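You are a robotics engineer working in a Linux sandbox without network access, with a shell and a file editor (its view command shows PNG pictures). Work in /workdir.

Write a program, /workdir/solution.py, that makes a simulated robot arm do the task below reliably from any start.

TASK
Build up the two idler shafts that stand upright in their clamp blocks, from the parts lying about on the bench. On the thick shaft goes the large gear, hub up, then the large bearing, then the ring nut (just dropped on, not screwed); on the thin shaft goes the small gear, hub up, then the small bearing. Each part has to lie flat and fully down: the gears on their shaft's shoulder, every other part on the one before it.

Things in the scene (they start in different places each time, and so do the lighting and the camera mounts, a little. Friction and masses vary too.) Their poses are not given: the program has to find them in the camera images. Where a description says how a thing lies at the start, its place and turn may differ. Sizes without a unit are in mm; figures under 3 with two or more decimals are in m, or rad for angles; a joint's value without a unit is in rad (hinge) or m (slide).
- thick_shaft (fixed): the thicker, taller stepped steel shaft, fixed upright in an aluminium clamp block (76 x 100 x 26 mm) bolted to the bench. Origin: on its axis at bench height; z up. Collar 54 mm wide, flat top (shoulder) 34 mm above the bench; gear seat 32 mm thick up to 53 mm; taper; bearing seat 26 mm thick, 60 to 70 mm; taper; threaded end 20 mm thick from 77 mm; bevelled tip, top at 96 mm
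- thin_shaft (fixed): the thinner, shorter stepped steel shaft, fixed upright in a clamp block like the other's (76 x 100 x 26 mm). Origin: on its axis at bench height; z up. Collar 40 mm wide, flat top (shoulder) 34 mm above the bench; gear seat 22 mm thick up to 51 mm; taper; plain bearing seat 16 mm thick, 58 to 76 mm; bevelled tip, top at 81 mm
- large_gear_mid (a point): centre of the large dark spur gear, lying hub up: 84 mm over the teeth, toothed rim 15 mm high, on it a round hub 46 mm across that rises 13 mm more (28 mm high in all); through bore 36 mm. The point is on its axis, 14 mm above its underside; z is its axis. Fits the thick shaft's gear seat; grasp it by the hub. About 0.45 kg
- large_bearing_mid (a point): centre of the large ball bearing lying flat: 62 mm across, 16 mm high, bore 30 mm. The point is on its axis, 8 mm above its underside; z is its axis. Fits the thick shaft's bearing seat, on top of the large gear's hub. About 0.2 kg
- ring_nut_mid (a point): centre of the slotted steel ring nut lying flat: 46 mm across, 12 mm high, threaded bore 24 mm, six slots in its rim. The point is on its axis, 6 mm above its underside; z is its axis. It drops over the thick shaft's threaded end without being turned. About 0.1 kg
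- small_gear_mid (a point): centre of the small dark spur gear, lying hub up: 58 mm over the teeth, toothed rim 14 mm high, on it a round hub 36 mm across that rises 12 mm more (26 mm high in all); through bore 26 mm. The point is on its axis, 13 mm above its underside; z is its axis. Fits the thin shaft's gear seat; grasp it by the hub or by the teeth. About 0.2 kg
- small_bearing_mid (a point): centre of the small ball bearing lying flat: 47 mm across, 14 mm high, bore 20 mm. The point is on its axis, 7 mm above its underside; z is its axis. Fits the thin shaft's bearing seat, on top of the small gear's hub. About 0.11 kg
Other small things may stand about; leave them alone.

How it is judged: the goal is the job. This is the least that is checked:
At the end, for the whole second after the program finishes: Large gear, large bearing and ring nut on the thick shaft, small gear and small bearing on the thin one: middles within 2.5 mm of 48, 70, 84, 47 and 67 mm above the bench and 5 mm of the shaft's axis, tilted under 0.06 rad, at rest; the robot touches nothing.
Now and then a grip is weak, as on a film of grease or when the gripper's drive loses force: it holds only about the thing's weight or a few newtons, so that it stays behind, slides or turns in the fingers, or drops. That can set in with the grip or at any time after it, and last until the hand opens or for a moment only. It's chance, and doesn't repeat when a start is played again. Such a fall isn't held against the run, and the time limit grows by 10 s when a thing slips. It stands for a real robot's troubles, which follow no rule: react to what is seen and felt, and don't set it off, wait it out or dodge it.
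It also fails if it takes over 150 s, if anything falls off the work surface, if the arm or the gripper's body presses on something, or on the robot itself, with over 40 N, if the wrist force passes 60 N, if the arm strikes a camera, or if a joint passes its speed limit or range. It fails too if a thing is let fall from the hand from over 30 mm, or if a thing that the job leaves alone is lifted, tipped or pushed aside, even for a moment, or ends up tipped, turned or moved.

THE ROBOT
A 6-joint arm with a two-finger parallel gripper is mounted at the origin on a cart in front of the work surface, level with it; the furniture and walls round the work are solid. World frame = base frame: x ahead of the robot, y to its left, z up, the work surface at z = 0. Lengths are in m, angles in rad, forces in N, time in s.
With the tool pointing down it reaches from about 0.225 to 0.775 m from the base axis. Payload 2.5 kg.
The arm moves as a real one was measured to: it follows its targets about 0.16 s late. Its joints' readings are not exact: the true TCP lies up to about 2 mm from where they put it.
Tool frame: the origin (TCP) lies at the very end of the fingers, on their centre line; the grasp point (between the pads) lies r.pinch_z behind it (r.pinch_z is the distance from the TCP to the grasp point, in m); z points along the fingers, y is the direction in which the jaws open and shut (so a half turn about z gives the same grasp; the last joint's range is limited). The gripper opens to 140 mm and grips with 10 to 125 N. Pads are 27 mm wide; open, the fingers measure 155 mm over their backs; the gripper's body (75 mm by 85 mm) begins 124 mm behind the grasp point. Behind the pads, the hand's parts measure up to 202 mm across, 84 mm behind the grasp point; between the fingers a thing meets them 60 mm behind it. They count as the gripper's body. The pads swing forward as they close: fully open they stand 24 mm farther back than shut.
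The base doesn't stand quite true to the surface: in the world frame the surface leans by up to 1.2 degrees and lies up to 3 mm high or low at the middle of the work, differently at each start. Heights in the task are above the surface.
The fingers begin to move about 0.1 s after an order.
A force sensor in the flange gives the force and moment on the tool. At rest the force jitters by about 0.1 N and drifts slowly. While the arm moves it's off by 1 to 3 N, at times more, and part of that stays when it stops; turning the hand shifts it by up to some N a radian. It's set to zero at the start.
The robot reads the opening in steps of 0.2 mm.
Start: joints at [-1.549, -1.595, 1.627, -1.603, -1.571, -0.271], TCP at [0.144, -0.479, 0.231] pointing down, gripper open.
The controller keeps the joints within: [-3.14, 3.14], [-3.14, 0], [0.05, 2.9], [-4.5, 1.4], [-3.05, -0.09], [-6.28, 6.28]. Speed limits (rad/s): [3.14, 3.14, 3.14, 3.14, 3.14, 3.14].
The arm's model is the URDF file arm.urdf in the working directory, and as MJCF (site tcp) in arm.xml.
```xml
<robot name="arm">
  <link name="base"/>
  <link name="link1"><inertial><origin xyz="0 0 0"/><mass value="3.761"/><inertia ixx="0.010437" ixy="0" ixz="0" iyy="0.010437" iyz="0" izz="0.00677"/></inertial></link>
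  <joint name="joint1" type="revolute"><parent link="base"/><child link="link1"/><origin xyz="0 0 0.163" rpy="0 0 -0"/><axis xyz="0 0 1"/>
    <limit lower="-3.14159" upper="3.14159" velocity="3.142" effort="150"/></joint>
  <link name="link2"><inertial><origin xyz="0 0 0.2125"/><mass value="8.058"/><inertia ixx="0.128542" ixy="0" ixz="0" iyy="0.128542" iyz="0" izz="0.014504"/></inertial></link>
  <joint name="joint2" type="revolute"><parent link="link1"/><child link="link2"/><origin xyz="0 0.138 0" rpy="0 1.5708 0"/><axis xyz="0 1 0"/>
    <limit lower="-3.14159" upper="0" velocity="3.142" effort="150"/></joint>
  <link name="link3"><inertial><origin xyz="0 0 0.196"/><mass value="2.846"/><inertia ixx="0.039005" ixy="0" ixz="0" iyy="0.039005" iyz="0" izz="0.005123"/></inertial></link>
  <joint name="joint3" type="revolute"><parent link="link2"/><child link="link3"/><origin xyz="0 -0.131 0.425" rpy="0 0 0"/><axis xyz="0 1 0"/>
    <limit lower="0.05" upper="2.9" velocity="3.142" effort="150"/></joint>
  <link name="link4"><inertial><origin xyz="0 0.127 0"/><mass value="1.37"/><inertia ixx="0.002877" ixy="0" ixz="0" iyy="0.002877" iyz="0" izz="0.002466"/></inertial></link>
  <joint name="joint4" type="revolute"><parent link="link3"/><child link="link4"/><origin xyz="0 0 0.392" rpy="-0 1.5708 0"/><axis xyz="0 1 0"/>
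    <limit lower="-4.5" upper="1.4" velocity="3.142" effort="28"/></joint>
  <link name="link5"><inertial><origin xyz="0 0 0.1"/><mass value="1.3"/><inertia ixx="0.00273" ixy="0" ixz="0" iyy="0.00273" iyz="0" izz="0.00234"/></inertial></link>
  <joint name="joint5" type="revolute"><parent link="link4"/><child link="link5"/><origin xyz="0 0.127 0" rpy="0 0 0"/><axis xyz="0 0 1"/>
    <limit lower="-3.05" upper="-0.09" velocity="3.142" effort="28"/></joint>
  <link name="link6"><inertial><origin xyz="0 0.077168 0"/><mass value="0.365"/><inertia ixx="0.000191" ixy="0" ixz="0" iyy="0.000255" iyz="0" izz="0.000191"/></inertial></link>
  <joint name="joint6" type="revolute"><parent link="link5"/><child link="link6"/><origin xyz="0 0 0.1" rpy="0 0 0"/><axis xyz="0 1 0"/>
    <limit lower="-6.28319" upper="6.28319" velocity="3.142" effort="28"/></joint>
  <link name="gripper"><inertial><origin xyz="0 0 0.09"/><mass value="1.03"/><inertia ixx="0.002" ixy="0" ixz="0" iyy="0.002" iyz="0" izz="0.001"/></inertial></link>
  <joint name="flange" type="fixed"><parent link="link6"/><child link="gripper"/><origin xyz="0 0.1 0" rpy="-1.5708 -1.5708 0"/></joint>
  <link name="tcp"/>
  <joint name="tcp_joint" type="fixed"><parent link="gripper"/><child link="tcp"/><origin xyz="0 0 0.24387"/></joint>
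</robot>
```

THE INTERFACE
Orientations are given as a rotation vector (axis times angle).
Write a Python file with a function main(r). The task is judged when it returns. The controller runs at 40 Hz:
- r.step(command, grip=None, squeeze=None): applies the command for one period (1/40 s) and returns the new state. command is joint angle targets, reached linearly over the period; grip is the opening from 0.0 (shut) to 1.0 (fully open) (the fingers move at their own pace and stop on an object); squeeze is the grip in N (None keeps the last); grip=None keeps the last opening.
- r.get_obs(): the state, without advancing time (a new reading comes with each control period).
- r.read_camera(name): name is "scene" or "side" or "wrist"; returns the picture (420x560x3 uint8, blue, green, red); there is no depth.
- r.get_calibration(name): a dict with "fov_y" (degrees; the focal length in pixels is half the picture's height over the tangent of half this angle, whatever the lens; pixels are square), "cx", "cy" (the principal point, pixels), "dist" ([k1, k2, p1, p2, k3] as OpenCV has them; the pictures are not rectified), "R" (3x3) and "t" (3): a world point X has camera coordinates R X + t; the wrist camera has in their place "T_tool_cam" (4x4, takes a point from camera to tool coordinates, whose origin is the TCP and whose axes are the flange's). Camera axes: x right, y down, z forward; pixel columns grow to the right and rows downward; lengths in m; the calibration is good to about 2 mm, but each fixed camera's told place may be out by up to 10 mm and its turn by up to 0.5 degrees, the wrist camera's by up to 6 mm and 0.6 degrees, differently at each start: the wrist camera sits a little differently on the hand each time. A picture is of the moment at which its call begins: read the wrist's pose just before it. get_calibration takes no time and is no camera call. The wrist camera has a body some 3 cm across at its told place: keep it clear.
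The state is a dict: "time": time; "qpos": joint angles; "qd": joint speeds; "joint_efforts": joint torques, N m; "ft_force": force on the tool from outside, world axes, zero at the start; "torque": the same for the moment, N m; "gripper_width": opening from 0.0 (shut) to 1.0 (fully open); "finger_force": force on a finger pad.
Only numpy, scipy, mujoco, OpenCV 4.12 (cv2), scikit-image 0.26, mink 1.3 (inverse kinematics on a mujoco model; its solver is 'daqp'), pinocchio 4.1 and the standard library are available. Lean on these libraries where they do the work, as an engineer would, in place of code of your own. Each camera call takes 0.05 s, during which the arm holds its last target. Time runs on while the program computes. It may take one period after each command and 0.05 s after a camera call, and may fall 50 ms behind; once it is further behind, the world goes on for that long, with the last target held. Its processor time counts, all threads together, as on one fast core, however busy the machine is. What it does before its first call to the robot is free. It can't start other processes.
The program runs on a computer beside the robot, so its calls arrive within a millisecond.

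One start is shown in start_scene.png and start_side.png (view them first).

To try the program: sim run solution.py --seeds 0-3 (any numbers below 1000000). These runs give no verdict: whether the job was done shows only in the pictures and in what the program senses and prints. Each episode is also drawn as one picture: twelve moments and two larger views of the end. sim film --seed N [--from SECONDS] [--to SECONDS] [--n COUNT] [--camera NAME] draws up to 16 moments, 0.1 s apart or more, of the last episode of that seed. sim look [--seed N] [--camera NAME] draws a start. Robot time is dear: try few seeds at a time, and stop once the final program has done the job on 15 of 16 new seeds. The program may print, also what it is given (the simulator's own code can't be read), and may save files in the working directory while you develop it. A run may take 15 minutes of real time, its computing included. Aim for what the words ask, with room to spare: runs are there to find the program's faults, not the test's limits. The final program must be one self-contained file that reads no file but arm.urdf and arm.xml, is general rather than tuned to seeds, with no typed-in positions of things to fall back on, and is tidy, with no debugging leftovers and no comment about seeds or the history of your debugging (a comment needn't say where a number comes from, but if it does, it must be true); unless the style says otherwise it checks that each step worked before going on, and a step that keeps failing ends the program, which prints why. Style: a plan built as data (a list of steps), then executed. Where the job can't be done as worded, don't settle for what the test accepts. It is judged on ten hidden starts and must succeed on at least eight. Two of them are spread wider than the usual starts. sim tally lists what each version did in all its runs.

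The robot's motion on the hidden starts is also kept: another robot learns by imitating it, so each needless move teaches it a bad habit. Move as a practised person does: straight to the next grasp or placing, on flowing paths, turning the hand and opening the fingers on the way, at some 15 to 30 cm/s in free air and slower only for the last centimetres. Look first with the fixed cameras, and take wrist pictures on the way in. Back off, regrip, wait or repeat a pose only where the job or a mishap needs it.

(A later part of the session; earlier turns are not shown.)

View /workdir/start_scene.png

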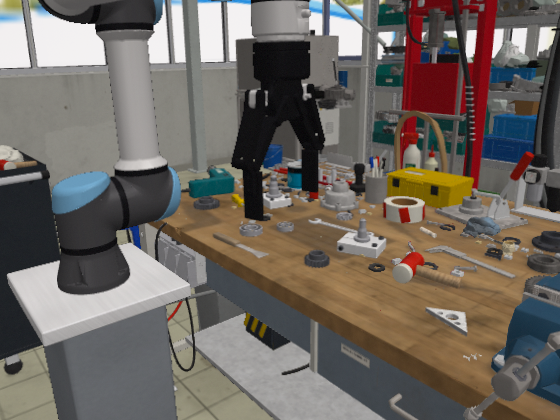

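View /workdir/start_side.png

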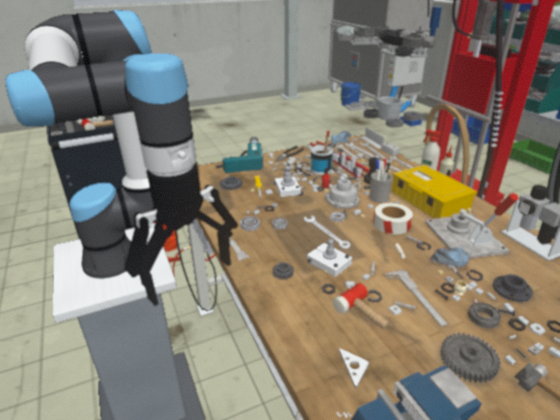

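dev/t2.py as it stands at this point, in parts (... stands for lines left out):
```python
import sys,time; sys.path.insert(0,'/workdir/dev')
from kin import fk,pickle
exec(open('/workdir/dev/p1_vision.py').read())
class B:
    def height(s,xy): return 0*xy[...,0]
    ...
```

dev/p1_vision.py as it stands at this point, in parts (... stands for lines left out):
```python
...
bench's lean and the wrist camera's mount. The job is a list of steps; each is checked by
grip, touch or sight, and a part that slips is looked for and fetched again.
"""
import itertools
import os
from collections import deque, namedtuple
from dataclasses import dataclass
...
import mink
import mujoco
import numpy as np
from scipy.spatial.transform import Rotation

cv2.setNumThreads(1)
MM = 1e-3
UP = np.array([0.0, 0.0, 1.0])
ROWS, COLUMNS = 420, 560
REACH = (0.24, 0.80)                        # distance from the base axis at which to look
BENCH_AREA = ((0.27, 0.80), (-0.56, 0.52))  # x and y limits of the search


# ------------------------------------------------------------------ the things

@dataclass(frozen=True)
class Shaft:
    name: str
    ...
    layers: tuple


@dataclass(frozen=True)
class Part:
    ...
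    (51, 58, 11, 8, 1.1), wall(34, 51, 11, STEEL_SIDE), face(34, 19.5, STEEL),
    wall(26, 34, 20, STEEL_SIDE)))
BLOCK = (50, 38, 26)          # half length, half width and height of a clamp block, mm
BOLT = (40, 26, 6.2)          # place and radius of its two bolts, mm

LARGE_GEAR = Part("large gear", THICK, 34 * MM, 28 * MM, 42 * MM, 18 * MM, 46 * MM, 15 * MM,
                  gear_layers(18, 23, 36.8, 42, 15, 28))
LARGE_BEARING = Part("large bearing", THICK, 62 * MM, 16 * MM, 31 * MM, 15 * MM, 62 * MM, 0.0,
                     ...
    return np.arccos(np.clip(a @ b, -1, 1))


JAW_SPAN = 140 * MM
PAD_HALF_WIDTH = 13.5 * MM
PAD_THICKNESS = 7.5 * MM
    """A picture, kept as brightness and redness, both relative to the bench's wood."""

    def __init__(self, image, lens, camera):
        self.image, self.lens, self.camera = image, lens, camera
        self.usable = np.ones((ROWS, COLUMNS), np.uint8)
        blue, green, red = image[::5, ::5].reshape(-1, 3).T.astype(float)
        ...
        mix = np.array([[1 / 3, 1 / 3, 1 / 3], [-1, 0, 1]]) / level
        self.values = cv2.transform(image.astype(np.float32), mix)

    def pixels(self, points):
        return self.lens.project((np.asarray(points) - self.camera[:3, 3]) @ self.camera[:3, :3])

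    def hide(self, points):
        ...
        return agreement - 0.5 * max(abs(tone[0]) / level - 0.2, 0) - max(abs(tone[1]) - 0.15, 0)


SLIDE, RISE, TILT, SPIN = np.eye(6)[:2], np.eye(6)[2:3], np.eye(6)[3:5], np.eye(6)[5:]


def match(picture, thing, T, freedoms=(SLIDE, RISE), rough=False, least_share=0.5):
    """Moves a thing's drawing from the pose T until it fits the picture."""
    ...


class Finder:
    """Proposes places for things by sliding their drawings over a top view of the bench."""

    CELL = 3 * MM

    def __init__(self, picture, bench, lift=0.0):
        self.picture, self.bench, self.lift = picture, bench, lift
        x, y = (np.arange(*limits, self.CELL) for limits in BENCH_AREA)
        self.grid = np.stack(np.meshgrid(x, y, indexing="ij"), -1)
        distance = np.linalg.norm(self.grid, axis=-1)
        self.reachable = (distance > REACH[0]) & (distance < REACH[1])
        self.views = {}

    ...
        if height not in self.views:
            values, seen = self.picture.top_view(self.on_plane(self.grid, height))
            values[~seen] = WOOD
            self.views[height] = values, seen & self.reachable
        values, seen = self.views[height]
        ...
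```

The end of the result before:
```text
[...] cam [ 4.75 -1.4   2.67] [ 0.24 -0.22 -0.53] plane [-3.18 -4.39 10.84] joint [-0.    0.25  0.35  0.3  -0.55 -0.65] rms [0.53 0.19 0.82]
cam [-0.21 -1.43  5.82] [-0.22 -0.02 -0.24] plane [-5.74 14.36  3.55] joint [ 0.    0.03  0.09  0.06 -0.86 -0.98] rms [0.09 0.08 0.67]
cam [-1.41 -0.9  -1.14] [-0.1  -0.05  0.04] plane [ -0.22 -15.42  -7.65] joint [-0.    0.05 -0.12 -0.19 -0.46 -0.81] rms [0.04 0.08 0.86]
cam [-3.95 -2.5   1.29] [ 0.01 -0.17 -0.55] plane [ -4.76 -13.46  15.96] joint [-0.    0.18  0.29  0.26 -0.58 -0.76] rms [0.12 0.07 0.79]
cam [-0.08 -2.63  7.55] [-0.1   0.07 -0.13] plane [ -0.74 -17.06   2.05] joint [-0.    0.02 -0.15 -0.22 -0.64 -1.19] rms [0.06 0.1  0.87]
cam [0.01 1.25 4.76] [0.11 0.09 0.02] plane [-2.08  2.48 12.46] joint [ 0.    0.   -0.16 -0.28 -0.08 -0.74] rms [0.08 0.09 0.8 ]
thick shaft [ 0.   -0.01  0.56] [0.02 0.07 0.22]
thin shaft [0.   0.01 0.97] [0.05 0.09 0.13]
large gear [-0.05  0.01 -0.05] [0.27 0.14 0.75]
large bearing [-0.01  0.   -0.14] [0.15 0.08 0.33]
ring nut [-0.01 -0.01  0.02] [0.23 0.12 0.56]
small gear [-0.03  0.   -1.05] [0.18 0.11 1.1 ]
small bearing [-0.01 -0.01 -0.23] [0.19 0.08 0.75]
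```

```bash
cd /workdir; cat > dev/p2_scene.py <<'E'


def find_fingertip(picture, tool, side):
    """The inner front corner of a fully open pad: its place on the tool and in the picture."""
    corner = np.array([PAD_HALF_WIDTH, side * 0.0696, -0.025])
    grey = np.ascontiguousarray(picture.values[..., 0])

    def pixels(offsets):
        return picture.pixels(apply(tool, corner + np.array(offsets) * (1, side, 1)))

    outline = pixels(list(itertools.product((0, -2 * PAD_HALF_WIDTH), (0, PAD_THICKNESS), (0, -0.06))))
    drawn = np.ones_like(grey)
    cv2.fillConvexPoly(drawn, cv2.convexHull(np.round(outline).astype(np.int32)), 0)
    u, v = np.round(outline[0]).astype(int)
    fit = cv2.matchTemplate(np.minimum(grey[v - 28:v + 64, u - 32:u + 33], 0.7),
                            drawn[v - 8:v + 44, u - 12:u + 13], cv2.TM_CCOEFF_NORMED)
    _, quality, _, place = cv2.minMaxLoc(fit)
    if quality < 0.7:
        raise Failure("the wrist camera doesn't show the fingertips")
    shift = np.array(place, float) - 20
    across = np.arange(-4, 4.1, 0.5)
    inner = pixels([(x, 0, 0) for x in np.linspace(-3, -22, 15) * MM])
    front = pixels([(0, y, 0) for y in np.linspace(1.5, 5.5, 7) * MM])
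    for edge, outward in ((inner, np.array([-side, 0])), (front, np.array([0, -1]))) * 2:
        where = ((edge + shift)[:, None] + across[:, None] * outward).astype(np.float32)
        rise = np.maximum(np.diff(cv2.remap(grey, where, None, cv2.INTER_LINEAR)), 0) ** 2
        shift += outward * np.median(rise @ (across[1:] - 0.25) / (rise.sum(1) + 1e-9))
    return corner, outline[0] + shift


# ------------------------------------------------------------------ what is known of the scene

class Bench:
    """Kalman filter over the wrist camera's mount, the bench's plane and the things' places.

    State: mount shift (3) and turn (3), bench height (1) and slopes (2), then for each thing
    its x, y and lift off the bench.
    """

    MIDDLE = np.array([0.5, 0.0])

    def __init__(self, told_mount):
        self.told_mount = told_mount
        self.state = np.zeros(9 + 3 * len(THINGS))
        self.spread = np.diag(np.r_[[4 * MM] * 3, [0.005] * 3, 4 * MM, 0.013, 0.013, [0] * 3 * len(THINGS)] ** 2)
        self.slots = {thing: np.arange(3) + 9 + 3 * i for i, thing in enumerate(THINGS)}
        self.yaws = {}       # one entry for each thing whose place is known
        self.leans = {}      # the axis of a part that doesn't lie flat

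    def knows(self, thing):
        return thing in self.yaws

    def forget(self, thing):
        self.yaws.pop(thing, None)
        self.leans.pop(thing, None)

    def mount(self):
        return pose(self.told_mount[:3, 3] + self.state[:3], turn(self.state[3:6]) @ self.told_mount[:3, :3])

    def height(self, xy):
        return self.state[6] + (xy - self.MIDDLE) @ self.state[7:9]

    def normal(self):
        normal = np.r_[-self.state[7:9], 1.0]
        return normal / np.linalg.norm(normal)

    def pose(self, xy, lift=0.0, yaw=0.0):
        return pose(np.r_[xy, self.height(xy)] + lift * self.normal(), upright(self.normal(), yaw))

    def xy(self, thing):
        return self.state[self.slots[thing][:2]]

    def pose_of(self, thing):
        T = self.pose(self.xy(thing), self.state[self.slots[thing][2]], self.yaws[thing])
        if thing in self.leans:
            T[:3, :3] = upright(self.leans[thing])
        return T

    def seat_of(self, part):
        return self.pose(self.xy(part.shaft), part.seat)

    def lift_of(self, T):
        return T[2, 3] - self.height(T[:2, 3])

    def enter(self, thing, T, flat=True):
        """Starts to track a thing that was found at T, flat on the bench or otherwise."""
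        slots = self.slots[thing]
        self.forget(thing)
        self.state[slots] = *T[:2, 3], 0.0 if flat else self.lift_of(T)
        self.spread[slots], self.spread[:, slots] = 0, 0
        self.spread[slots, slots] = np.array([0.02, 0.02, 0.0 if flat else 0.01]) ** 2
        self.yaws[thing] = np.arctan2(T[1, 0], T[0, 0])
        if not flat:
            self.leans[thing] = T[:3, 2]

    def update(self, predict, measured, noise, slots):
        """Merges one measurement; returns False if it is too far from what was expected."""
        expected = predict()
        H = np.zeros((len(expected), len(self.state)))
        for i in slots:
            self.state[i] += 1e-6
            H[:, i] = (predict() - expected) / 1e-6
            self.state[i] -= 1e-6
        surprise = measured - expected
        weight = np.linalg.inv(H @ self.spread @ H.T + np.diag(np.square(noise)))
        if surprise @ weight @ surprise > 60:
            return False
        gain = self.spread @ H.T @ weight
        self.state += gain @ surprise
        self.spread -= gain @ H @ self.spread
        self.spread = (self.spread + self.spread.T) / 2
        return True

    def see_fingertip(self, lens, corner, pixel):
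        self.update(lambda: lens.project(apply(np.linalg.inv(self.mount()), corner)), pixel, [0.4, 0.4], range(6))

    def see(self, thing, T, camera, tool):
        """Merges a match T, made in a wrist picture whose pose was taken to be camera."""
        def sight(eye, where):
            x, y, z = apply(np.linalg.inv(eye) @ where, centre_of(thing))
            return np.array([x / z, y / z, np.log(z)])

        self.yaws[thing] = np.arctan2(T[1, 0], T[0, 0])
        if thing in self.leans:
            self.leans[thing] = T[:3, 2]
        aside = np.linalg.norm(T[:2, 3] - tool[:2, 3])
        across = np.hypot(0.001, (0.15 * MM + 0.003 * aside) / (camera[2, 3] - T[2, 3]))
        return self.update(lambda: sight(tool @ self.mount(), self.pose_of(thing)), sight(camera, T),
                           [across, across, 0.018], [*range(9), *self.slots[thing]])


class Guesses:
    """What the fixed cameras suggest: places, each with a score for every thing it might be."""

    SAME_PLACE = 0.04

    def __init__(self, bench):
        self.bench = bench
        self.places = []

    def add(self, camera, thing, xy, score):
        if score < 0.5:
            return
        near = [place for place in self.places if np.linalg.norm(place["xy"] - xy) < self.SAME_PLACE]
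        place = min(near, key=lambda place: np.linalg.norm(place["xy"] - xy), default=None)
        if place is None:
            place = {"xy": xy, "best": score, "scores": {}}
            self.places.append(place)
        if score > place["best"]:
            place.update(xy=xy, best=score)
        place["scores"][thing, camera] = max(score, place["scores"].get((thing, camera), 0))

    def drop(self, xy):
        self.places = [place for place in self.places if np.linalg.norm(place["xy"] - xy) > self.SAME_PLACE]

    def assign(self, things):
        """The likeliest place of each thing, no two at the same: {thing: (xy, best score)}."""
        if not things or not self.places:
            return {}
        scores = np.array([[[place["scores"].get((thing, camera), 0) for camera in FIXED_CAMERAS]
                            for place in self.places] for thing in things])
        worth = (np.maximum(scores - 0.5, 0) ** 1.5).sum(-1)
        return {things[i]: (self.places[j]["xy"], scores[i, j].max())
                for i, j in zip(*linear_sum_assignment(worth, maximize=True)) if scores[i, j].max() > 0.6}


class Eyes:
    """Reads the cameras. The work on a picture is queued, to be done bit by bit as the arm moves."""

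    def __init__(self, r, arm):
        self.r, self.arm = r, arm
        self.calibrations = {name: r.get_calibration(name) for name in BLUR}
        self.lenses = {name: Lens(self.calibrations[name], BLUR[name]) for name in BLUR}
        self.bench = Bench(np.asarray(self.calibrations["wrist"]["T_tool_cam"]))
        self.guesses = Guesses(self.bench)
        self.guessed = {}
        self.watched = list(THINGS)     # things that lie free, with nothing on them
        self.clutter = np.zeros(GRID.shape[:2], np.float32)
        self.queue = deque()

    def work(self):
        while self.queue and next(self.queue[0], "done") == "done":
            self.queue.popleft()

    def finish(self):
        while self.queue:
            self.work()

    def missing(self):
        return [thing for thing in self.watched if not self.bench.knows(thing)]

    def reassign(self):
        self.guessed = self.guesses.assign(self.missing())

    def where(self, thing):
        """The best idea of a thing's x and y, or None."""
        return self.bench.xy(thing) if self.bench.knows(thing) else self.guessed.get(thing, (None,))[0]

    def in_doubt(self):
        return [thing for thing in self.missing() if self.guessed.get(thing, (None, 0))[1] < 0.8]

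    def glance(self, things):
        """Looks for things with the fixed cameras."""
        for name in FIXED_CAMERAS:
            told = self.calibrations[name]
            image, _ = self.arm.photograph(name)
            self.queue.append(self.guess(name, image, np.linalg.inv(pose(told["t"], told["R"])), things))

    def guess(self, name, image, camera, things):
        picture = Picture(image, self.lenses[name], camera)
        finder = Finder(picture, self.bench)
        for thing in things:
            for T in finder.propose(thing, 3):
                yield
                T = best_yaw(picture, thing, T) if isinstance(thing, Shaft) else T
                found = match(picture, thing, T, [SLIDE], rough=True)
                xy = found.pose[:2, 3]
                if not any(self.bench.knows(other) and np.linalg.norm(self.bench.xy(other) - xy) < 0.04 for other in THINGS):
                    self.guesses.add(name, thing, xy, found.score)
            yield
        self.reassign()

    def wrist_picture(self):
        image, state = self.arm.photograph("wrist")
        tool = self.arm.tool_pose(state["qpos"])
        picture = Picture(image, self.lenses["wrist"], tool @ self.bench.mount())
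        picture.hide_hand(tool, state["gripper_width"] * JAW_SPAN)
        return picture, tool

    def calibrate(self):
        picture, tool = self.wrist_picture()
        for corner, pixel in [find_fingertip(picture, tool, side) for side in (1, -1)]:
            self.bench.see_fingertip(picture.lens, corner, pixel)

    def study(self, picture, tool, first=None):
        """Deals with one thing in a wrist picture at once and queues the others."""
        finder = Finder(picture, self.bench)
        if first in self.watched:
            for _ in self.observe(first, finder, tool):
                pass
        self.queue.append(self.observe_all([thing for thing in self.watched if thing is not first], finder, tool))

    def observe_all(self, things, finder, tool):
        self.map_clutter(finder)
        for thing in things:
            yield
            if thing in self.watched:
                yield from self.observe(thing, finder, tool)

    def observe(self, thing, finder, tool):
        picture, bench = finder.picture, self.bench
        if bench.knows(thing):
            T = picture.camera @ np.linalg.inv(tool @ bench.mount()) @ bench.pose_of(thing)
            found = match(picture, thing, T, [SLIDE, RISE] + [TILT] * (thing in bench.leans), True, 0.65)
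            if found.score > SURE:
                bench.see(thing, found.pose, picture.camera, tool)
            return
        for T in finder.propose(thing, 2):
            yield
            kind, found = self.identify(picture, thing, T)
            if kind in self.missing() and found.score > SURE and abs(bench.lift_of(found.pose)) < 0.025:
                self.register(kind, found.pose, picture, tool)
            if bench.knows(thing):
                return

    def identify(self, picture, thing, T):
        """Matches a thing near T. A shaft may turn out to be the other one."""
        if isinstance(thing, Part):
            return thing, match(picture, thing, T, rough=True, least_share=0.7)
        first = match(picture, thing, best_yaw(picture, thing, T), [SLIDE], True, 0.75)
        if first.score < 0.5:
            return thing, first
        T = best_yaw(picture, thing, first.pose)
        found = {shaft: match(picture, shaft, T, least_share=0.75) for shaft in STACKS}
        worse, better = sorted(found, key=lambda shaft: found[shaft].score)
        clear = found[worse].score > 0.5 and found[better].score > max(found[worse].score + 0.02, 0.85)
        return better if clear else None, found[better]

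    def register(self, thing, T, picture, tool, flat=True):
        self.bench.enter(thing, T, flat)
        if self.bench.see(thing, T, picture.camera, tool):
            self.guesses.drop(self.bench.xy(thing))
        else:
            self.bench.forget(thing)
        self.reassign()

    def map_clutter(self, finder):
        """Marks where the bench shows something other than wood and the known parts."""
        picture = finder.picture.copy()
        for part in PARTS:
            if part in self.watched and self.bench.knows(part):
                picture.hide_cylinder(self.bench.pose_of(part), part.radius + 3 * MM, part.height)
        values, seen = picture.top_view(finder.on_plane(GRID, 5 * MM))
        if seen.any():
            bright, hue = values[..., 0], values[..., 1] / np.maximum(values[..., 0], 0.05)
            contrast = cv2.morphologyEx(np.ascontiguousarray(bright), cv2.MORPH_GRADIENT, np.ones((2, 2)))
            strange = (np.abs(hue - WOOD[1]) > 0.33) | (bright > 1.4) | (contrast > 0.22)
            seen = cv2.erode(seen.astype(np.uint8), np.ones((2, 2))) > 0
            self.clutter[seen] += 0.7 * (strange[seen] - self.clutter[seen])

    def match_on_shaft(self, picture, part):
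        picture = picture.copy()
        level = part.seat + part.height
        picture.hide_cylinder(self.bench.pose(self.bench.xy(part.shaft), level), part.bore - 2 * MM, part.shaft.top - level)
        return match(picture, part, self.bench.seat_of(part), rough=True, least_share=0.35)

    def is_seated(self, picture, part):
        found = self.match_on_shaft(picture, part)
        offset = apply(np.linalg.inv(self.bench.seat_of(part)), found.pose[:3, 3])
        return found.score > 0.5 and np.linalg.norm(offset[:2]) < 5 * MM and abs(offset[2]) < 7 * MM

    def search(self, picture, part):
        """The best match of a fallen part, which may lean or lie on something."""
        best = Match(np.eye(4), -1.0)
        for lift, leans in ((0.0, [UP]), (0.03, [UP]), (0.06, [UP]), (0.012, LEANS)):
            for T, axis in itertools.product(Finder(picture, self.bench, lift).propose(part, 2), leans):
                found = match(picture, part, T @ pose(np.zeros(3), upright(axis)), rough=True)
                for _ in range(2 * (found.score > 0.3)):
                    found = match(picture, part, found.pose, [SLIDE, RISE, TILT])
                if found.score > best.score and -0.012 < self.bench.lift_of(found.pose) < 0.11:
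                    best = found
            if best.score > 0.85:
                break
        return best
E
cat > dev/p3_arm.py <<'E'


# ------------------------------------------------------------------ the arm

PERIOD = 1 / 40
FLIP = np.diag([1.0, -1.0, -1.0])
TRAVEL_SPEED, CLIMB_SPEED, TURN_SPEED = 0.28, 0.22, 1.1
SQUEEZE = 30.0
HEIGHT = np.array([0, 0, 1, 0, 0, 0.0])


def hand_pose(hand):
    """A hand vector is the TCP's x, y, z, the yaw, and the x and y of the axis up the hand."""
    axis = np.r_[hand[4:], np.sqrt(1 - hand[4:] @ hand[4:])]
    return pose(hand[:3], upright(axis, hand[3]) @ FLIP)


def hand_vector(T, near_yaw):
    axis = -T[:3, 2]
    x, y, _ = upright(axis).T @ T[:3, 0]
    yaw = near_yaw + (np.arctan2(y, x) - near_yaw + np.pi) % (2 * np.pi) - np.pi
    return np.r_[T[:3, 3], yaw, axis[:2]]


@dataclass
class Stroke:
    """A smooth change of the hand vector. Strokes overlap in time and add up to a flowing path."""

    change: np.ndarray
    start: float
    duration: float

    RAMP = 0.4

    @classmethod
    def time_for(cls, distance, speed):
        ramp_distance = speed * cls.RAMP
        if distance > ramp_distance:
            return distance / speed + cls.RAMP
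        return max(2 * cls.RAMP * np.sqrt(distance / ramp_distance), 0.2)

    @property
    def end(self):
        return self.start + self.duration

    def at(self, time):
        ramp = min(self.RAMP, self.duration / 2)

        def run_up(t):
            t = max(t, 0.0)
            return t - ramp / 2 if t > ramp else (t - ramp / np.pi * np.sin(np.pi * t / ramp)) / 2

        t, span = min(time - self.start, self.duration), self.duration - ramp
        return self.change * (run_up(t) - run_up(t - span)) / span


class Arm:
    def __init__(self, r, model):
        self.r, self.state = r, r.get_obs()
        self.solver, self.probe = mink.Configuration(model), mink.Configuration(model)
        self.task = mink.FrameTask("tcp", "site", position_cost=1.0, orientation_cost=0.3)
        self.solver.update(self.state["qpos"])
        self.origin = hand_vector(self.tool_pose(self.state["qpos"]), 0.0)
        self.strokes = []
        self.clock = 0.0
        self.opening = JAW_SPAN
        self.forces = deque([self.state["ft_force"]], maxlen=10)
        self.tare()

    def tool_pose(self, joints=None):
        self.probe.update(self.state["qpos"] if joints is None else joints)
        return self.probe.get_transform_frame_to_world("tcp", "site").as_matrix()

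    def actual(self):
        return hand_vector(self.tool_pose(), self.origin[3])

    def width(self):
        return self.state["gripper_width"] * JAW_SPAN

    def tare(self):
        self.zero = np.median(self.forces, axis=0)

    def force(self):
        return self.state["ft_force"] - self.zero

    def target(self, delay=0.0):
        return self.origin + sum(stroke.at(self.clock + delay) for stroke in self.strokes)

    def goal(self):
        return self.origin + sum(stroke.change for stroke in self.strokes)

    def time_left(self, sideways=False):
        ends = [stroke.end for stroke in self.strokes if not sideways or not stroke.change[2]]
        return max(ends, default=self.clock) - self.clock

    def add(self, change, duration, delay=0.0):
        self.strokes.append(Stroke(change, self.clock + delay, duration))

    def climb_to(self, height, speed=CLIMB_SPEED):
        change = height - self.goal()[2]
        if abs(change) > 0.2 * MM:
            self.add(HEIGHT * change, Stroke.time_for(abs(change), speed))

    def steer_to(self, hand, clear_height=-np.inf):
        """Heads for hand's place and turn, keeping the height; sets off once at clear_height."""
        start = self.goal()
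        change = (hand - start) * (1 - HEIGHT)
        distance, angle = np.linalg.norm(change[:2]), np.linalg.norm(change[3:])
        if distance < 0.2 * MM and angle < 0.003:
            return
        delay = 0.0
        while delay < self.time_left() and self.target(delay + 0.08)[2] < clear_height:
            delay += PERIOD
        duration = max(Stroke.time_for(distance, TRAVEL_SPEED), Stroke.time_for(angle, TURN_SPEED),
                       self.time_left(sideways=True) - delay)
        self.add(change, duration, delay)
        nearest = nearest_on_segment(np.zeros(2), start[:2], hand[:2])
        short = min(0.33, np.linalg.norm(start[:2]), np.linalg.norm(hand[:2])) - np.linalg.norm(nearest)
        if short > 0.01:     # bow out round the base
            bow = np.r_[nearest / np.linalg.norm(nearest) * short, np.zeros(4)]
            self.add(bow, duration / 2, delay)
            self.add(-bow, duration / 2, delay + duration / 2)

    def brake(self):
        """Drops all strokes and runs out smoothly."""
        here, ahead = self.target(), self.target(PERIOD)
        self.origin, self.strokes = here - 4 * (ahead - here), []
        self.add(8 * (ahead - here) * HEIGHT, 16 * PERIOD, -8 * PERIOD)
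        self.add(8 * (ahead - here) * (1 - HEIGHT), 16 * PERIOD, -8 * PERIOD)

    def halt(self):
        """Stops where the arm really is, as is needed on touching something."""
        self.origin, self.strokes = self.actual(), []

    def step(self, lead=0.0):
        self.clock += PERIOD
        self.task.set_target(mink.SE3.from_matrix(hand_pose(self.target(lead))))
        for _ in range(2):
            self.solver.integrate_inplace(mink.solve_ik(self.solver, [self.task], 1.0, "daqp", damping=1e-6), 1.0)
        self.state = self.r.step(self.solver.q, self.opening / JAW_SPAN, SQUEEZE)
        self.forces.append(self.state["ft_force"])
        self.origin = self.origin + sum(stroke.change for stroke in self.strokes if stroke.end <= self.clock)
        self.strokes = [stroke for stroke in self.strokes if stroke.end > self.clock]

    def photograph(self, camera):
        """The target is held during a picture, so it is sent a little ahead to keep the arm flowing."""
        if self.strokes:
            self.step(lead=PERIOD)
        state = self.r.get_obs()
        image = self.r.read_camera(camera)
        self.clock += 2 * PERIOD
        return image, state
E
cat > dev/p4_job.py <<'E'


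# ------------------------------------------------------------------ the job

FINGER_ROOM = 6 * MM         # on each side of a part, before it is gripped and after
TIP_GAP = 3 * MM             # between the fingertips and what lies under them
OVERHEAD = 18 * MM           # between a carried part and the shafts' tips
TRAVEL_HEIGHT = 0.135
LOOK_HEIGHT = 0.30
CREEP_SPEED = 0.012
ATTEMPTS = 5


class Mishap(Exception):
    """A step went wrong in a way that fetching the part again may cure."""


class Job:
    def __init__(self, r, model):
        self.arm = Arm(r, model)
        self.eyes = Eyes(r, self.arm)
        self.bench = self.eyes.bench
        self.held = None             # the part in the hand
        self.hold = np.eye(4)        # its pose in the tool frame
        self.hold_width = 0.0
        self.clear_height = -np.inf  # the hand must rise to this before it moves sideways

    # -- time

    def tick(self):
        self.arm.step()
        if self.held and self.arm.width() < self.hold_width - 4 * MM:
            raise Mishap("it slipped out of the fingers")
        self.eyes.work()

    def wait(self, seconds):
        for _ in range(round(seconds / PERIOD)):
            self.tick()

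    def come_to_rest(self):
        while self.arm.strokes:
            self.tick()

    # -- looking

    def look(self, first=None):
        picture, tool = self.eyes.wrist_picture()
        if self.held:
            self.check_hold(picture, tool)
            picture.hide_cylinder(tool @ self.hold, self.held.radius + 2 * MM, self.held.height)
        self.eyes.study(picture, tool, first)

    def check_hold(self, picture, tool):
        """Follows a part that slides or turns in the fingers."""
        T = tool @ self.hold
        free = match(picture, self.held, T, [SLIDE, RISE, TILT], True, 0.3)
        sunk, tilted = T[2, 3] - free.pose[2, 3], angle_between(T[:3, 2], free.pose[:3, 2])
        if abs(sunk) > 5 * MM or tilted > 0.1:
            found = match(picture, self.held, free.pose, [SLIDE, RISE, TILT], False, 0.3)
        else:
            found = match(picture, self.held, T, [SLIDE], True, 0.3)
        if found.score > 0.6:
            self.hold = np.linalg.inv(tool) @ found.pose

    def look_from(self, xy, height):
        self.arm.climb_to(height)
        self.arm.steer_to(np.r_[within_reach(xy), height, self.arm.goal()[3], 0, 0],
                          min(TRAVEL_HEIGHT, height) - 5 * MM)
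        self.come_to_rest()

    def vantage_points(self):
        """Places from which the wrist camera covers the bench, the nearest first."""
        left = [np.array(xy) for xy in itertools.product((0.42, 0.6), (-0.25, 0.25))]
        while left:
            left.sort(key=lambda xy: -np.linalg.norm(xy - self.arm.goal()[:2]))
            yield left.pop()

    def find(self, thing):
        """Makes sure that there is at least a guess of where a thing is."""
        if self.eyes.where(thing) is None:
            self.eyes.finish()
        if self.eyes.where(thing) is None:
            self.eyes.glance([thing])
            self.eyes.finish()
        points = self.vantage_points()
        while self.eyes.where(thing) is None:
            xy = next(points, None)
            if xy is None:
                raise Failure(f"the {thing.name} is nowhere to be seen")
            self.look_from(xy, LOOK_HEIGHT)
            self.look(thing)
            self.eyes.finish()

    def confirm(self, thing):
        """The wrist camera didn't see a thing on the way in: looks from higher up, past the hand."""
        xy = self.eyes.where(thing)
        if xy is not None:
            yaw = self.arm.goal()[3]
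            self.look_from(xy - 0.08 * np.array([np.cos(yaw), np.sin(yaw)]), 0.22)
            self.look(thing)
            self.eyes.finish()
            if not self.bench.knows(thing):
                self.eyes.guesses.drop(xy)
                self.eyes.reassign()
        self.find(thing)

    # -- moving

    def travel(self, thing, goal, height, marks):
        """Heads for the place above goal(), taking a wrist picture at each mark of distance left.

        Yields in every period, and tells whether the thing has been seen from near enough.
        """
        arm = self.arm
        self.find(thing)
        arm.climb_to(height)
        marks = list(marks)
        while True:
            if self.eyes.where(thing) is None or not (self.bench.knows(thing) or arm.strokes or marks):
                self.confirm(thing)
                arm.climb_to(height)
            hand = goal()
            arm.steer_to(hand, self.clear_height)
            self.tick()
            actual = arm.actual()
            left = np.linalg.norm(actual[:2] - hand[:2])
            if arm.target()[2] >= self.clear_height:
                self.clear_height = -np.inf
            passed = [mark for mark in marks if left < mark]
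            if passed and actual[2] > min(height - 0.03, 0.06):
                marks = marks[len(passed):]
                if min(passed) < 0.2 or (self.eyes.missing() and left > min(passed) - 0.1):
                    self.look(thing)
            yield self.bench.knows(thing), len(marks)

    def shaft_near(self, xy, distance):
        for shaft in STACKS:
            if self.bench.knows(shaft) and np.linalg.norm(self.bench.xy(shaft) - xy) < distance:
                return shaft
        return None

    def choose_yaw(self, part, T):
        """The turn of the hand that keeps the fingers clear of everything, with the least turning."""
        yaws = np.radians(np.arange(-90, 91, 6))
        ahead, across = np.c_[np.cos(yaws), np.sin(yaws)], np.c_[-np.sin(yaws), np.cos(yaws)]
        inner = part.grip / 2 + FINGER_ROOM

        def gaps(points, outer, half_width):
            offsets = points - T[:2, 3]
            return box_distance(offsets @ ahead.T, np.abs(offsets @ across.T) - (inner + outer) / 2,
                                half_width, (outer - inner) / 2)

        cost = 0.5 * np.abs(yaws - np.clip(self.arm.goal()[3], -0.3, 0.3)) + 0.6 * np.abs(yaws)
        distance = np.linalg.norm(GRID - T[:2, 3], axis=-1)
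        cells = (distance > part.radius + 2 * MM) & (distance < inner + 0.04)
        nearness = np.clip(1 - gaps(GRID[cells], inner + PAD_THICKNESS, PAD_HALF_WIDTH) / (7 * MM), 0, 1)
        cost += (0.03 if part.ledge else 0.15) * self.eyes.clutter[cells] @ nearness ** 2
        for thing in THINGS:
            if thing is part or not self.bench.knows(thing) or thing is self.shaft_near(T[:2, 3], 0.02):
                continue
            if isinstance(thing, Shaft):
                block = apply(self.bench.pose_of(thing), BLOCK_POINTS)
                if T[2, 3] + part.ledge < block[0, 2] - 5 * MM:
                    cost += 10 * np.clip(1 - gaps(block[:, :2], inner + 0.011, PAD_HALF_WIDTH).min(0) / 0.008, 0, 3)
                radius = 0.027 if thing in self.eyes.watched else STACKS[thing][0].radius
                cost += 10 * np.clip(1 - (gaps(self.bench.xy(thing), inner + 0.016, PAD_HALF_WIDTH) - radius) / 0.01, 0, 3)
                cost += 10 * np.clip(1 - (gaps(self.bench.xy(thing), inner + 0.05, 0.02) - 0.02) / 0.01, 0, 3)
            else:
                gap = gaps(self.bench.xy(thing), inner + PAD_THICKNESS, PAD_HALF_WIDTH) - thing.radius
                cost += 5 * np.clip(1 - gap / 0.008, 0, 3)
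        cost += 20 * np.maximum(np.abs(across @ T[:2, 2]) - 0.05, 0)     # level jaws on a leaning part
        return yaws[cost.argmin()]

    # -- the steps

    def pick(self, part):
        arm, bench = self.arm, self.bench
        arm.opening = part.grip + 2 * FINGER_ROOM
        grasp_height = part.ledge + TIP_GAP - pad_retreat(part.grip)
        yaw, going_down = 0.0, False

        def goal():
            T = bench.pose_of(part) if bench.knows(part) else bench.pose(self.eyes.where(part))
            return np.r_[apply(T, UP * grasp_height), yaw, T[:2, 2]]

        self.find(part)
        nearby = np.linalg.norm(goal()[:2] - arm.goal()[:2]) < 0.03 and not self.shaft_near(goal()[:2], 0.11)
        height = max(arm.goal()[2], goal()[2] + 0.05 if nearby else TRAVEL_HEIGHT)
        marks_left = None
        for seen, marks in self.travel(part, goal, height, (0.62, 0.47, 0.32, 0.14, 0.015)):
            hand = goal()
            if not going_down:
                if seen and marks != marks_left and arm.time_left(sideways=True) > -1:
                    yaw, marks_left = self.choose_yaw(part, bench.pose_of(part)), marks
                    continue
                shaft = self.shaft_near(hand[:2], 0.075)
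                mouth = bench.height(hand[:2]) + shaft.top + 0.01 if shaft else hand[2] + 0.035
                drop = arm.goal()[2] - hand[2] - 0.015
                fall = Stroke(-HEIGHT * drop, arm.clock, Stroke.time_for(drop, CLIMB_SPEED))
                then = arm.clock + arm.time_left(sideways=True) - 0.1
                if seen and marks <= 2 and arm.target()[2] + fall.at(then)[2] >= min(mouth, arm.goal()[2] - MM):
                    arm.strokes.append(fall)
                    arm.add(-HEIGHT * 0.015, 0.7, max(fall.duration - 0.4, 0))
                    going_down = True
                continue
            arm.climb_to(hand[2])
            above = arm.actual()[2] - hand[2]
            if above > 0.04:
                arm.tare()
            elif arm.force()[2] > 7:
                arm.halt()
                if above > 4 * MM:
                    self.clear_height = arm.goal()[2] + 0.02
                    raise Mishap("the fingers came down on something")
                arm.climb_to(arm.goal()[2] + 2 * MM)
                self.come_to_rest()
                break
            if above < 1.2 * MM and not arm.strokes:
                break
        self.grip(part)

    def grip(self, part):
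        arm = self.arm
        arm.opening = part.grip - 14 * MM
        widths = deque(maxlen=3)
        for count in range(40):
            self.tick()
            widths.append(arm.width())
            if count >= 7 and np.ptp(widths) < 0.3 * MM:
                break
        T = self.bench.pose_of(part)
        shaft = self.shaft_near(T[:2, 3], 0.075)
        self.clear_height = arm.goal()[2] + (shaft.top + 0.008 - self.bench.lift_of(T) if shaft else 0.025)
        if abs(arm.width() - part.grip + 2 * MM) > 4 * MM:
            raise Mishap(f"the fingers closed to {arm.width() / MM:.0f} mm")
        self.held, self.hold_width = part, arm.width()
        self.hold = np.linalg.inv(arm.tool_pose()) @ T
        self.hold[1, 3] = 0.0       # the jaws centre it
        self.eyes.watched.remove(part)
        self.bench.forget(part)

    def place(self, part):
        arm, bench, shaft = self.arm, self.bench, part.shaft
        yaw = arm.goal()[3]

        def goal():
            seat = bench.pose(self.eyes.where(shaft), part.seat)
            rotation = upright(seat[:3, 2], yaw) @ upright(FLIP @ self.hold[:3, 2]).T @ FLIP
            return hand_vector(pose(seat[:3, 3] - rotation @ self.hold[:3, 3], rotation), yaw)

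        def over_tip():
            """Shifts goal() along the shaft, which leans with the bench, to the height the part is at."""
            hand = goal()
            hand[:2] += bench.normal()[:2] * min(shaft.top - part.seat, 0.02)
            return hand

        self.find(shaft)
        thick = self.eyes.where(THICK)
        passes_thick = thick is None or np.linalg.norm(nearest_on_segment(thick, arm.goal()[:2], goal()[:2]) - thick) < 0.12
        height = goal()[2] - part.seat + (THICK if passes_thick else shaft).top + OVERHEAD
        marks = (0.45, 0.3, 0.135, 0.04) if shaft in self.eyes.watched else (0.3, 0.04)
        for seen, marks_left in self.travel(shaft, over_tip, max(height, self.clear_height + 5 * MM), marks):
            hand = over_tip()
            mouth = hand[2] - part.seat + shaft.top + 9 * MM
            drop = arm.goal()[2] - hand[2] - 2.5 * MM
            fall = Stroke(-HEIGHT * drop, arm.clock, Stroke.time_for(drop, 0.075))
            arm.steer_to(hand, self.clear_height)
            then = arm.clock + arm.time_left(sideways=True)
            if seen and not marks_left and arm.target()[2] + fall.at(then)[2] >= min(mouth, arm.goal()[2] - 0.1 * MM):
                break
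        arm.strokes.append(fall)
        if shaft in self.eyes.watched:
            self.eyes.watched.remove(shaft)
        self.lower(part, goal()[2], fall)
        self.release(part)

    def lower(self, part, seat_height, fall):
        """Slides the part down its shaft until it is felt to rest on its seat."""
        arm = self.arm
        tip_height = seat_height + part.shaft.top - part.seat
        while True:
            above = arm.actual()[2] - seat_height
            if arm.actual()[2] > tip_height + 4 * MM:
                arm.tare()
            elif arm.force()[2] > 3.5 or np.linalg.norm(arm.force()[:2]) > 8:
                break
            if above < -8 * MM:
                raise Mishap("it met nothing where its seat should be")
            if arm.clock > fall.end - 0.15:
                arm.origin[2] -= CREEP_SPEED * PERIOD
            self.tick()
        arm.halt()
        heights = deque(maxlen=40)
        while (above := arm.actual()[2] - seat_height) > 2 * MM:
            force = arm.force()
            heights.append(above)
            if len(heights) == heights.maxlen and heights[0] - above < 0.4 * MM:
                if above < 6 * MM:
                    break
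                raise Mishap(f"it stuck {above / MM:.0f} mm above its seat")
            sideways = np.linalg.norm(force[:2])
            arm.origin[:2] += force[:2] / (sideways + 1e-9) * np.clip(sideways - 1.5, 0, 8) * 1.2 * MM * PERIOD
            arm.origin[2] += np.clip((force[2] - 8) * 2 * MM, -CREEP_SPEED * 1.5, CREEP_SPEED) * PERIOD
            self.tick()

    def release(self, part):
        arm = self.arm
        self.held = None
        arm.opening = part.grip + 2 * FINGER_ROOM
        if doubtful := self.eyes.in_doubt():
            self.eyes.glance(doubtful)
        for _ in range(40):
            self.tick()
            if arm.width() > part.grip + 2 * MM:
                break
        else:
            raise Failure("the fingers don't open")
        self.clear_height = self.bench.seat_of(part)[2, 3] - part.seat + part.shaft.top + 8 * MM
        arm.climb_to(TRAVEL_HEIGHT)

    def check(self, part):
        """Sees, as the hand rises, that the part has stayed on its seat."""
        while self.arm.strokes and self.arm.target(0.2)[2] < self.clear_height:
            self.tick()
        picture, tool = self.eyes.wrist_picture()
        if not self.eyes.is_seated(picture, part):
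            raise Mishap("it isn't seen on its seat")
        if self.eyes.missing():
            self.eyes.study(picture, tool)

    def recover(self, part):
        """Finds a part again after a mishap. Returns True if it has ended up on its seat."""
        arm, eyes, bench = self.arm, self.eyes, self.bench
        self.held = None
        arm.brake()
        arm.opening = part.grip + 2 * FINGER_ROOM
        eyes.queue.clear()
        bench.forget(part)
        if part in eyes.watched:
            eyes.watched.remove(part)
        self.wait(0.2)
        here = arm.goal()[:2]
        arm.climb_to(max(arm.goal()[2], TRAVEL_HEIGHT if self.shaft_near(here, 0.11) else 0.08))
        self.come_to_rest()
        self.clear_height = -np.inf
        for xy, height in itertools.chain([(None, None), (here, LOOK_HEIGHT)],
                                          ((xy, LOOK_HEIGHT) for xy in self.vantage_points())):
            if xy is not None:
                self.look_from(xy, height)
            before = None
            for _ in range(8):
                picture, tool = eyes.wrist_picture()
                if bench.knows(part.shaft) and eyes.is_seated(picture, part):
                    return True
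                found = eyes.search(picture, part)
                if found.score < SURE:
                    break
                if before is not None and np.linalg.norm(found.pose[:2, 3] - before) < 1.5 * MM:
                    flat = abs(bench.lift_of(found.pose)) < 9 * MM and angle_between(found.pose[:3, 2], UP) < 0.14
                    eyes.watched.append(part)
                    eyes.register(part, found.pose, picture, tool, flat)
                    eyes.map_clutter(Finder(picture, bench))
                    return False
                before = found.pose[:2, 3]
                self.wait(0.1)
        raise Failure(f"the {part.name} fell and can't be found lying so that it can be picked up")


Step = namedtuple("Step", "action part")


def make_plan(start, where):
    """The steps of the job, in the order of the parts that needs the least travel."""
    def orders():
        for turns in itertools.combinations(range(len(PARTS)), len(STACKS[THIN])):
            stacks = {shaft: iter(parts) for shaft, parts in STACKS.items()}
            yield [next(stacks[THIN if i in turns else THICK]) for i in range(len(PARTS))]

    def cost(order):
        stops = [start] + [where(thing) for part in order for thing in (part, part.shaft)]
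        return sum(1 + 1 / i if a is None or b is None else np.linalg.norm(a - b)
                   for i, (a, b) in enumerate(itertools.pairwise(stops), 1))

    return [Step(action, part) for part in min(orders(), key=cost) for action in ("pick", "place", "check")]


def execute(job, plan):
    mishaps = dict.fromkeys(PARTS, 0)
    index = 0
    while index < len(plan):
        action, part = plan[index]
        try:
            getattr(job, action)(part)
            index += 1
        except Mishap as mishap:
            print(f"{job.arm.state['time']:.1f} s, {action} {part.name}: {mishap}")
            mishaps[part] += 1
            if mishaps[part] == ATTEMPTS:
                raise Failure(f"the {part.name} failed {ATTEMPTS} times; the last time {mishap}") from mishap
            seated = job.recover(part)
            index = plan.index(Step("check", part)) + 1 if seated else plan.index(Step("pick", part))
    job.come_to_rest()


def main(r):
    folder = os.path.dirname(os.path.abspath(__file__))
    job = Job(r, mujoco.MjModel.from_xml_path(os.path.join(folder, "arm.xml")))
    try:
        job.eyes.calibrate()
        job.eyes.glance(THINGS)
        job.eyes.finish()
        execute(job, make_plan(job.arm.goal()[:2], job.eyes.where))
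        print("Both shafts are built up.")
    except Failure as failure:
        print(f"Stopped: {failure}.")
E
python3 - <<'E'
s=open('dev/p1_vision.py').read()
s=s.replace("from scipy.spatial.transform import Rotation","from scipy.optimize import linear_sum_assignment").replace("import itertools\n","import copy\nimport itertools\n")
s=s.replace('''BENCH_AREA = ((0.27, 0.80), (-0.56, 0.52))  # x and y limits of the search
''','''BLUR = {"side": 1.2, "scene": 0.7, "wrist": 1.0}    # of each camera's pictures, in pixels
FIXED_CAMERAS = ("side", "scene")
SURE = 0.72                  # a match with this score is believed
CELL = 3 * MM                # of the grid over the part of the bench that is searched
GRID = np.stack(np.meshgrid(np.arange(0.27, 0.8, CELL), np.arange(-0.6, 0.52, CELL), indexing="ij"), -1)
''').replace("REACH = (0.24, 0.80)                        # distance from the base axis at which to look","REACH = (0.24, 0.77)         # from the base axis")
s=s.replace('''    CELL = 3 * MM

''','').replace("self.CELL","CELL").replace('''        x, y = (np.arange(*limits, CELL) for limits in BENCH_AREA)
        self.grid = np.stack(np.meshgrid(x, y, indexing="ij"), -1)
        distance = np.linalg.norm(self.grid, axis=-1)
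        self.reachable = (distance > REACH[0]) & (distance < REACH[1])
''','').replace("self.grid","GRID").replace("self.reachable","self.REACHABLE").replace('''top view of the bench."""

    def __init__(self, picture, bench''','''top view of the bench."""

    REACHABLE = np.linalg.norm(GRID, axis=-1) < REACH[1] + 0.03

    def __init__(self, picture, bench''')
s=s.replace('''    def pixels(self, points):
        return self.lens''','''    def copy(self):
        twin = copy.copy(self)
        twin.usable = self.usable.copy()
        return twin

    def pixels(self, points):
        return self.lens''').replace("self.image, self.lens, self.camera = image, lens, camera","self.lens, self.camera = lens, camera")
s=s.replace('''JAW_SPAN = 140''','''def nearest_on_segment(point, a, b):
    return a + (b - a) * np.clip((point - a) @ (b - a) / max((b - a) @ (b - a), 1e-12), 0, 1)


def within_reach(xy):
    distance = np.linalg.norm(xy)
    return xy * np.clip(distance, REACH[0] + 0.05, REACH[1] - 0.07) / distance


JAW_SPAN = 140''')
s=s.replace('''its two bolts, mm
''','''its two bolts, mm
BLOCK_POINTS = np.array(list(itertools.product(np.linspace(-50, 50, 11), np.linspace(-38, 38, 9), [26]))) * MM
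''')
s=s.replace('''np.eye(6)[5:]
''','''np.eye(6)[5:]
LEANS = [np.array([0.45 * np.cos(a), 0.45 * np.sin(a), 0.893]) for a in np.arange(5) * 2 * np.pi / 5]
''')
s=s.replace("@dataclass(frozen=True)","@dataclass(frozen=True, eq=False)")
open('dev/p1_vision.py','w').write(s)
E
cat > dev/wrap.py <<'E'

# ---- development wrapper: records everything
import pickle, time, traceback
_main=main; LOG={'steps':[],'pics':[],'ev':[],'cal':{}}
class Spy:
    def __init__(s,r): s.r=r; s.t=time.process_time()
    def __getattr__(s,a): return getattr(s.r,a)
    def step(s,q,g=None,sq=None):
        dt=time.process_time()-s.t; o=s.r.step(q,g,sq); LOG['steps'].append((np.array(q),g,o,dt)); s.t=time.process_time(); return o
    def read_camera(s,n):
        o=s.r.get_obs(); im=s.r.read_camera(n); j=LOG.get('job')
        LOG['pics'].append((n,o,im,j and dict(state=j.bench.state.copy(),yaws={k.name:v for k,v in j.bench.yaws.items()},held=j.held and j.held.name,hold=j.hold.copy()))); s.t=time.process_time(); return im
def ev(*a): LOG['ev'].append('%6.2f '%LOG['job'].arm.state['time']+' '.join(str(np.round(x,2)) if isinstance(x,(float,np.ndarray,np.floating)) else str(x) for x in a))
def after(cls,name,fn):
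    f=getattr(cls,name)
    def g(self,*a,**k):
        out=f(self,*a,**k); fn(self,out,*a); return out
    setattr(cls,name,g)
after(Job,'__init__',lambda s,o,*a:LOG.__setitem__('job',s))
after(Eyes,'register',lambda s,o,th,T,*a:ev('register',th.name,T[:3,3]*1e3,'axis',T[:2,2],s.bench.knows(th),'flat',th not in s.bench.leans))
after(Bench,'see',lambda s,o,th,*a:o or ev('REJECT',th.name))
after(Eyes,'search',lambda s,o,p,th:ev('search',th.name,o.score,o.pose[:3,3]*1e3,o.pose[:2,2]))
after(Eyes,'match_on_shaft',lambda s,o,p,th:ev('onshaft',th.name,o.score,(o.pose[:3,3]-s.bench.seat_of(th)[:3,3])*1e3))
after(Job,'check_hold',lambda s,o,*a:ev('hold',s.held.name,s.hold[:3,3]*1e3,s.hold[:2,2]))
after(Job,'grip',lambda s,o,p:ev('GRIP',p.name,s.hold[:3,3]*1e3,'w',s.hold_width*1e3,'ff',float(s.arm.state['finger_force']),'yaw',s.arm.goal()[3],'F',s.arm.force()))
after(Job,'lower',lambda s,o,p,z,*a:ev('SEAT',p.name,'dz',(s.arm.actual()[2]-z)*1e3,'F',s.arm.force()))
after(Job,'confirm',lambda s,o,p:ev('CONFIRM',p.name))
after(Job,'look_from',lambda s,o,*a:ev('LOOKFROM',*a))
_mp=make_plan
def make_plan(start,where):
    p=_mp(start,where); ev('plan',[s.part.name for s in p[::3]]); ev('guess',{t.name:(np.round(v[0]*1e3).tolist(),round(float(v[1]),2)) for t,v in LOG['job'].eyes.guessed.items()}); return p
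def main(r):
    for c in BLUR: LOG['cal'][c]=r.get_calibration(c)
    key='%d'%(abs(LOG['cal']['side']['t'][1])*1e9%1e7); print('KEY',key)
    try: _main(Spy(r))
    except Exception: print(traceback.format_exc()[-900:])
    finally:
        j=LOG.pop('job'); LOG['state']=j.bench.state
        pickle.dump(LOG,open('/workdir/dev/logs/k%s.pkl'%key,'wb'))
E
mkdir -p dev/logs; cat > dev/go.sh <<'E'
#!/bin/bash
cd /workdir; cat dev/p1_vision.py dev/p2_scene.py dev/p3_arm.py dev/p4_job.py > solution.py; cat solution.py dev/wrap.py > trial.py
[ -n "$2" ] && cat $2 >> trial.py
sim run trial.py --seeds $1 > dev/out.txt; grep -v KEY dev/out.txt
awk '/^seed [0-9]+:/{s=$2; sub(":","",s)} /KEY/{print "mv dev/logs/k"$2".pkl dev/logs/"s".pkl"}' dev/out.txt | sh
E
cat > dev/ev.py <<'E'
import pickle,sys,re
for s in sys.argv[1].split(','):
    d=pickle.load(open('/workdir/dev/logs/%s.pkl'%s,'rb')); print('== seed',s,'pics',len(d['pics']))
    for e in d['ev']:
        if len(sys.argv)<3 or re.search(sys.argv[2],e): print(e)
E
chmod +x dev/go.sh; time dev/go.sh 0; python3 dev/ev.py 0
```

```text
seed 0: ran (28.5 s, 1.88 s of it while the program computed)
  peaks (forces smoothed over 0.04 s; joint_speed as a share of its limit): {'wrist_N': 10.03, 'joint_speed': 0.27}
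  printed:
    6.7 s, check small gear: it isn't seen on its seat
    19.2 s, check large gear: it isn't seen on its seat
    Stopped: the large gear fell and can't be found lying so that it can be picked up.
seed 0 drawn, picture: /workdir/pics/film_16_0.png
1 run
== seed 0 pics 28
  0.00 plan ['small gear', 'large gear', 'small bearing', 'large bearing', 'ring nut']
  0.00 guess {'thick shaft': ([651.0, 274.0], 0.82), 'thin shaft': ([559.0, -135.0], 0.9), 'large gear': ([524.0, 79.0], 0.94), 'large bearing': ([474.0, -226.0], 0.89), 'small gear': ([424.0, -3.0], 0.94), 'small bearing': ([563.0, 299.0], 0.85)}
  1.59 register large bearing [ 482.03 -226.34    1.36] axis [0. 0.] True flat True
  1.84 register small gear [430.04  -7.58   4.4 ] axis [0. 0.] True flat True
  2.77 register large gear [527.84  72.44   5.33] axis [ 0. -0.] True flat True
  3.79 GRIP small gear [-0.27  0.   16.62] w 34.4 ff 29.08 yaw 0.0 F [-2.67 -0.83  6.67]
  4.59 hold small gear [ 0.39  0.05 16.62] [0. 0.]
  4.59 register thin shaft [ 564.93 -134.74   -4.81] axis [ 0.   -0.01] True flat True
  4.84 register ring nut [618.74 -46.46   0.81] axis [ 0.01 -0.01] True flat True
  4.97 hold small gear [ 0.39  0.05 16.62] [0. 0.]
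  6.42 SEAT small gear dz 0.72 F [-2.59  0.75  9.65]
  6.74 onshaft small gear 0.27 [-0.33 -0.26 -1.09]
  7.64 onshaft small gear 0.22 [-0.08 -0.52  0.35]
  7.64 search small gear 0.18 [660.62  59.75  11.25] [0.14 0.42]
  8.95 LOOKFROM [ 0.56 -0.13] 0.3
  8.95 onshaft small gear 0.1 [ 1.47 -0.82 13.56]
  8.95 search small gear 0.25 [520.46 -22.15  11.34] [0.14 0.42]
  9.98 LOOKFROM [ 0.6  -0.25] 0.3
  9.98 onshaft small gear 0.29 [-0.2  -0.92  0.63]
  9.98 search small gear 0.23 [524.17 -28.12  16.04] [0.14 0.42]
 11.21 LOOKFROM [ 0.42 -0.25] 0.3
 11.21 onshaft small gear 0.15 [-2.31 -4.48 11.85]
 11.21 search small gear 0.3 [399.45 146.95   8.27] [ 0.01 -0.01]
 13.61 LOOKFROM [0.42 0.25] 0.3
 13.61 onshaft small gear 0.56 [-1.49 -4.36 -1.24]
 14.53 register small bearing [566.29 289.76   5.91] axis [ 0.   -0.01] True flat True
 15.88 GRIP large gear [-0.22  0.   16.78] w 44.98 ff 29.34 yaw 0.0 F [-1.05  0.34  6.36]
 16.46 hold large gear [-0.12 -0.   16.78] [0. 0.]
 16.88 hold large gear [-1.600e-01 -1.000e-02  1.678e+01] [0. 0.]
 16.88 register thick shaft [655.29 269.86  -1.53] axis [ 0.   -0.01] True flat True
 17.21 hold large gear [-1.600e-01 -1.000e-02  1.678e+01] [0. 0.]
 18.83 SEAT large gear dz 0.65 F [-2.04 -0.59  8.85]
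 19.23 onshaft large gear 0.36 [-1.17 -0.35 -4.15]
 19.98 onshaft large gear 0.35 [-1.46 -0.52 -7.83]
 19.98 search large gear -0.03 [667.03 149.26  -5.26] [0.14 0.42]
 21.32 LOOKFROM [0.66 0.27] 0.3
 21.32 onshaft large gear 0.36 [ -1.92  -0.77 -18.86]
 21.32 search large gear 0.19 [418.26 217.85  24.85] [-0.36 -0.27]
 22.07 LOOKFROM [0.6  0.25] 0.3
 22.07 onshaft large gear 0.28 [ -0.15  -0.89 -17.  ]
 22.07 search large gear 0.15 [413.28 211.04  19.47] [-0.36  0.26]
 23.32 LOOKFROM [0.42 0.25] 0.3
 23.32 onshaft large gear 0.3 [-1.45 -1.78  8.74]
 23.32 search large gear 0.15 [528.43  -5.16  42.01] [ 0.01 -0.01]
 25.72 LOOKFROM [ 0.42 -0.25] 0.3
 25.72 onshaft large gear -1.0 [0. 0. 0.]
 25.72 search large gear 0.27 [394.08 158.89  14.93] [-0.36 -0.27]
 26.95 LOOKFROM [ 0.6  -0.25] 0.3
 26.95 onshaft large gear -1.0 [0. 0. 0.]
 26.95 search large gear 0.13 [663.63  78.15  12.34] [ 0.01 -0.01]

real	0m50.695s
user	0m0.041s
sys	0m0.013s
```

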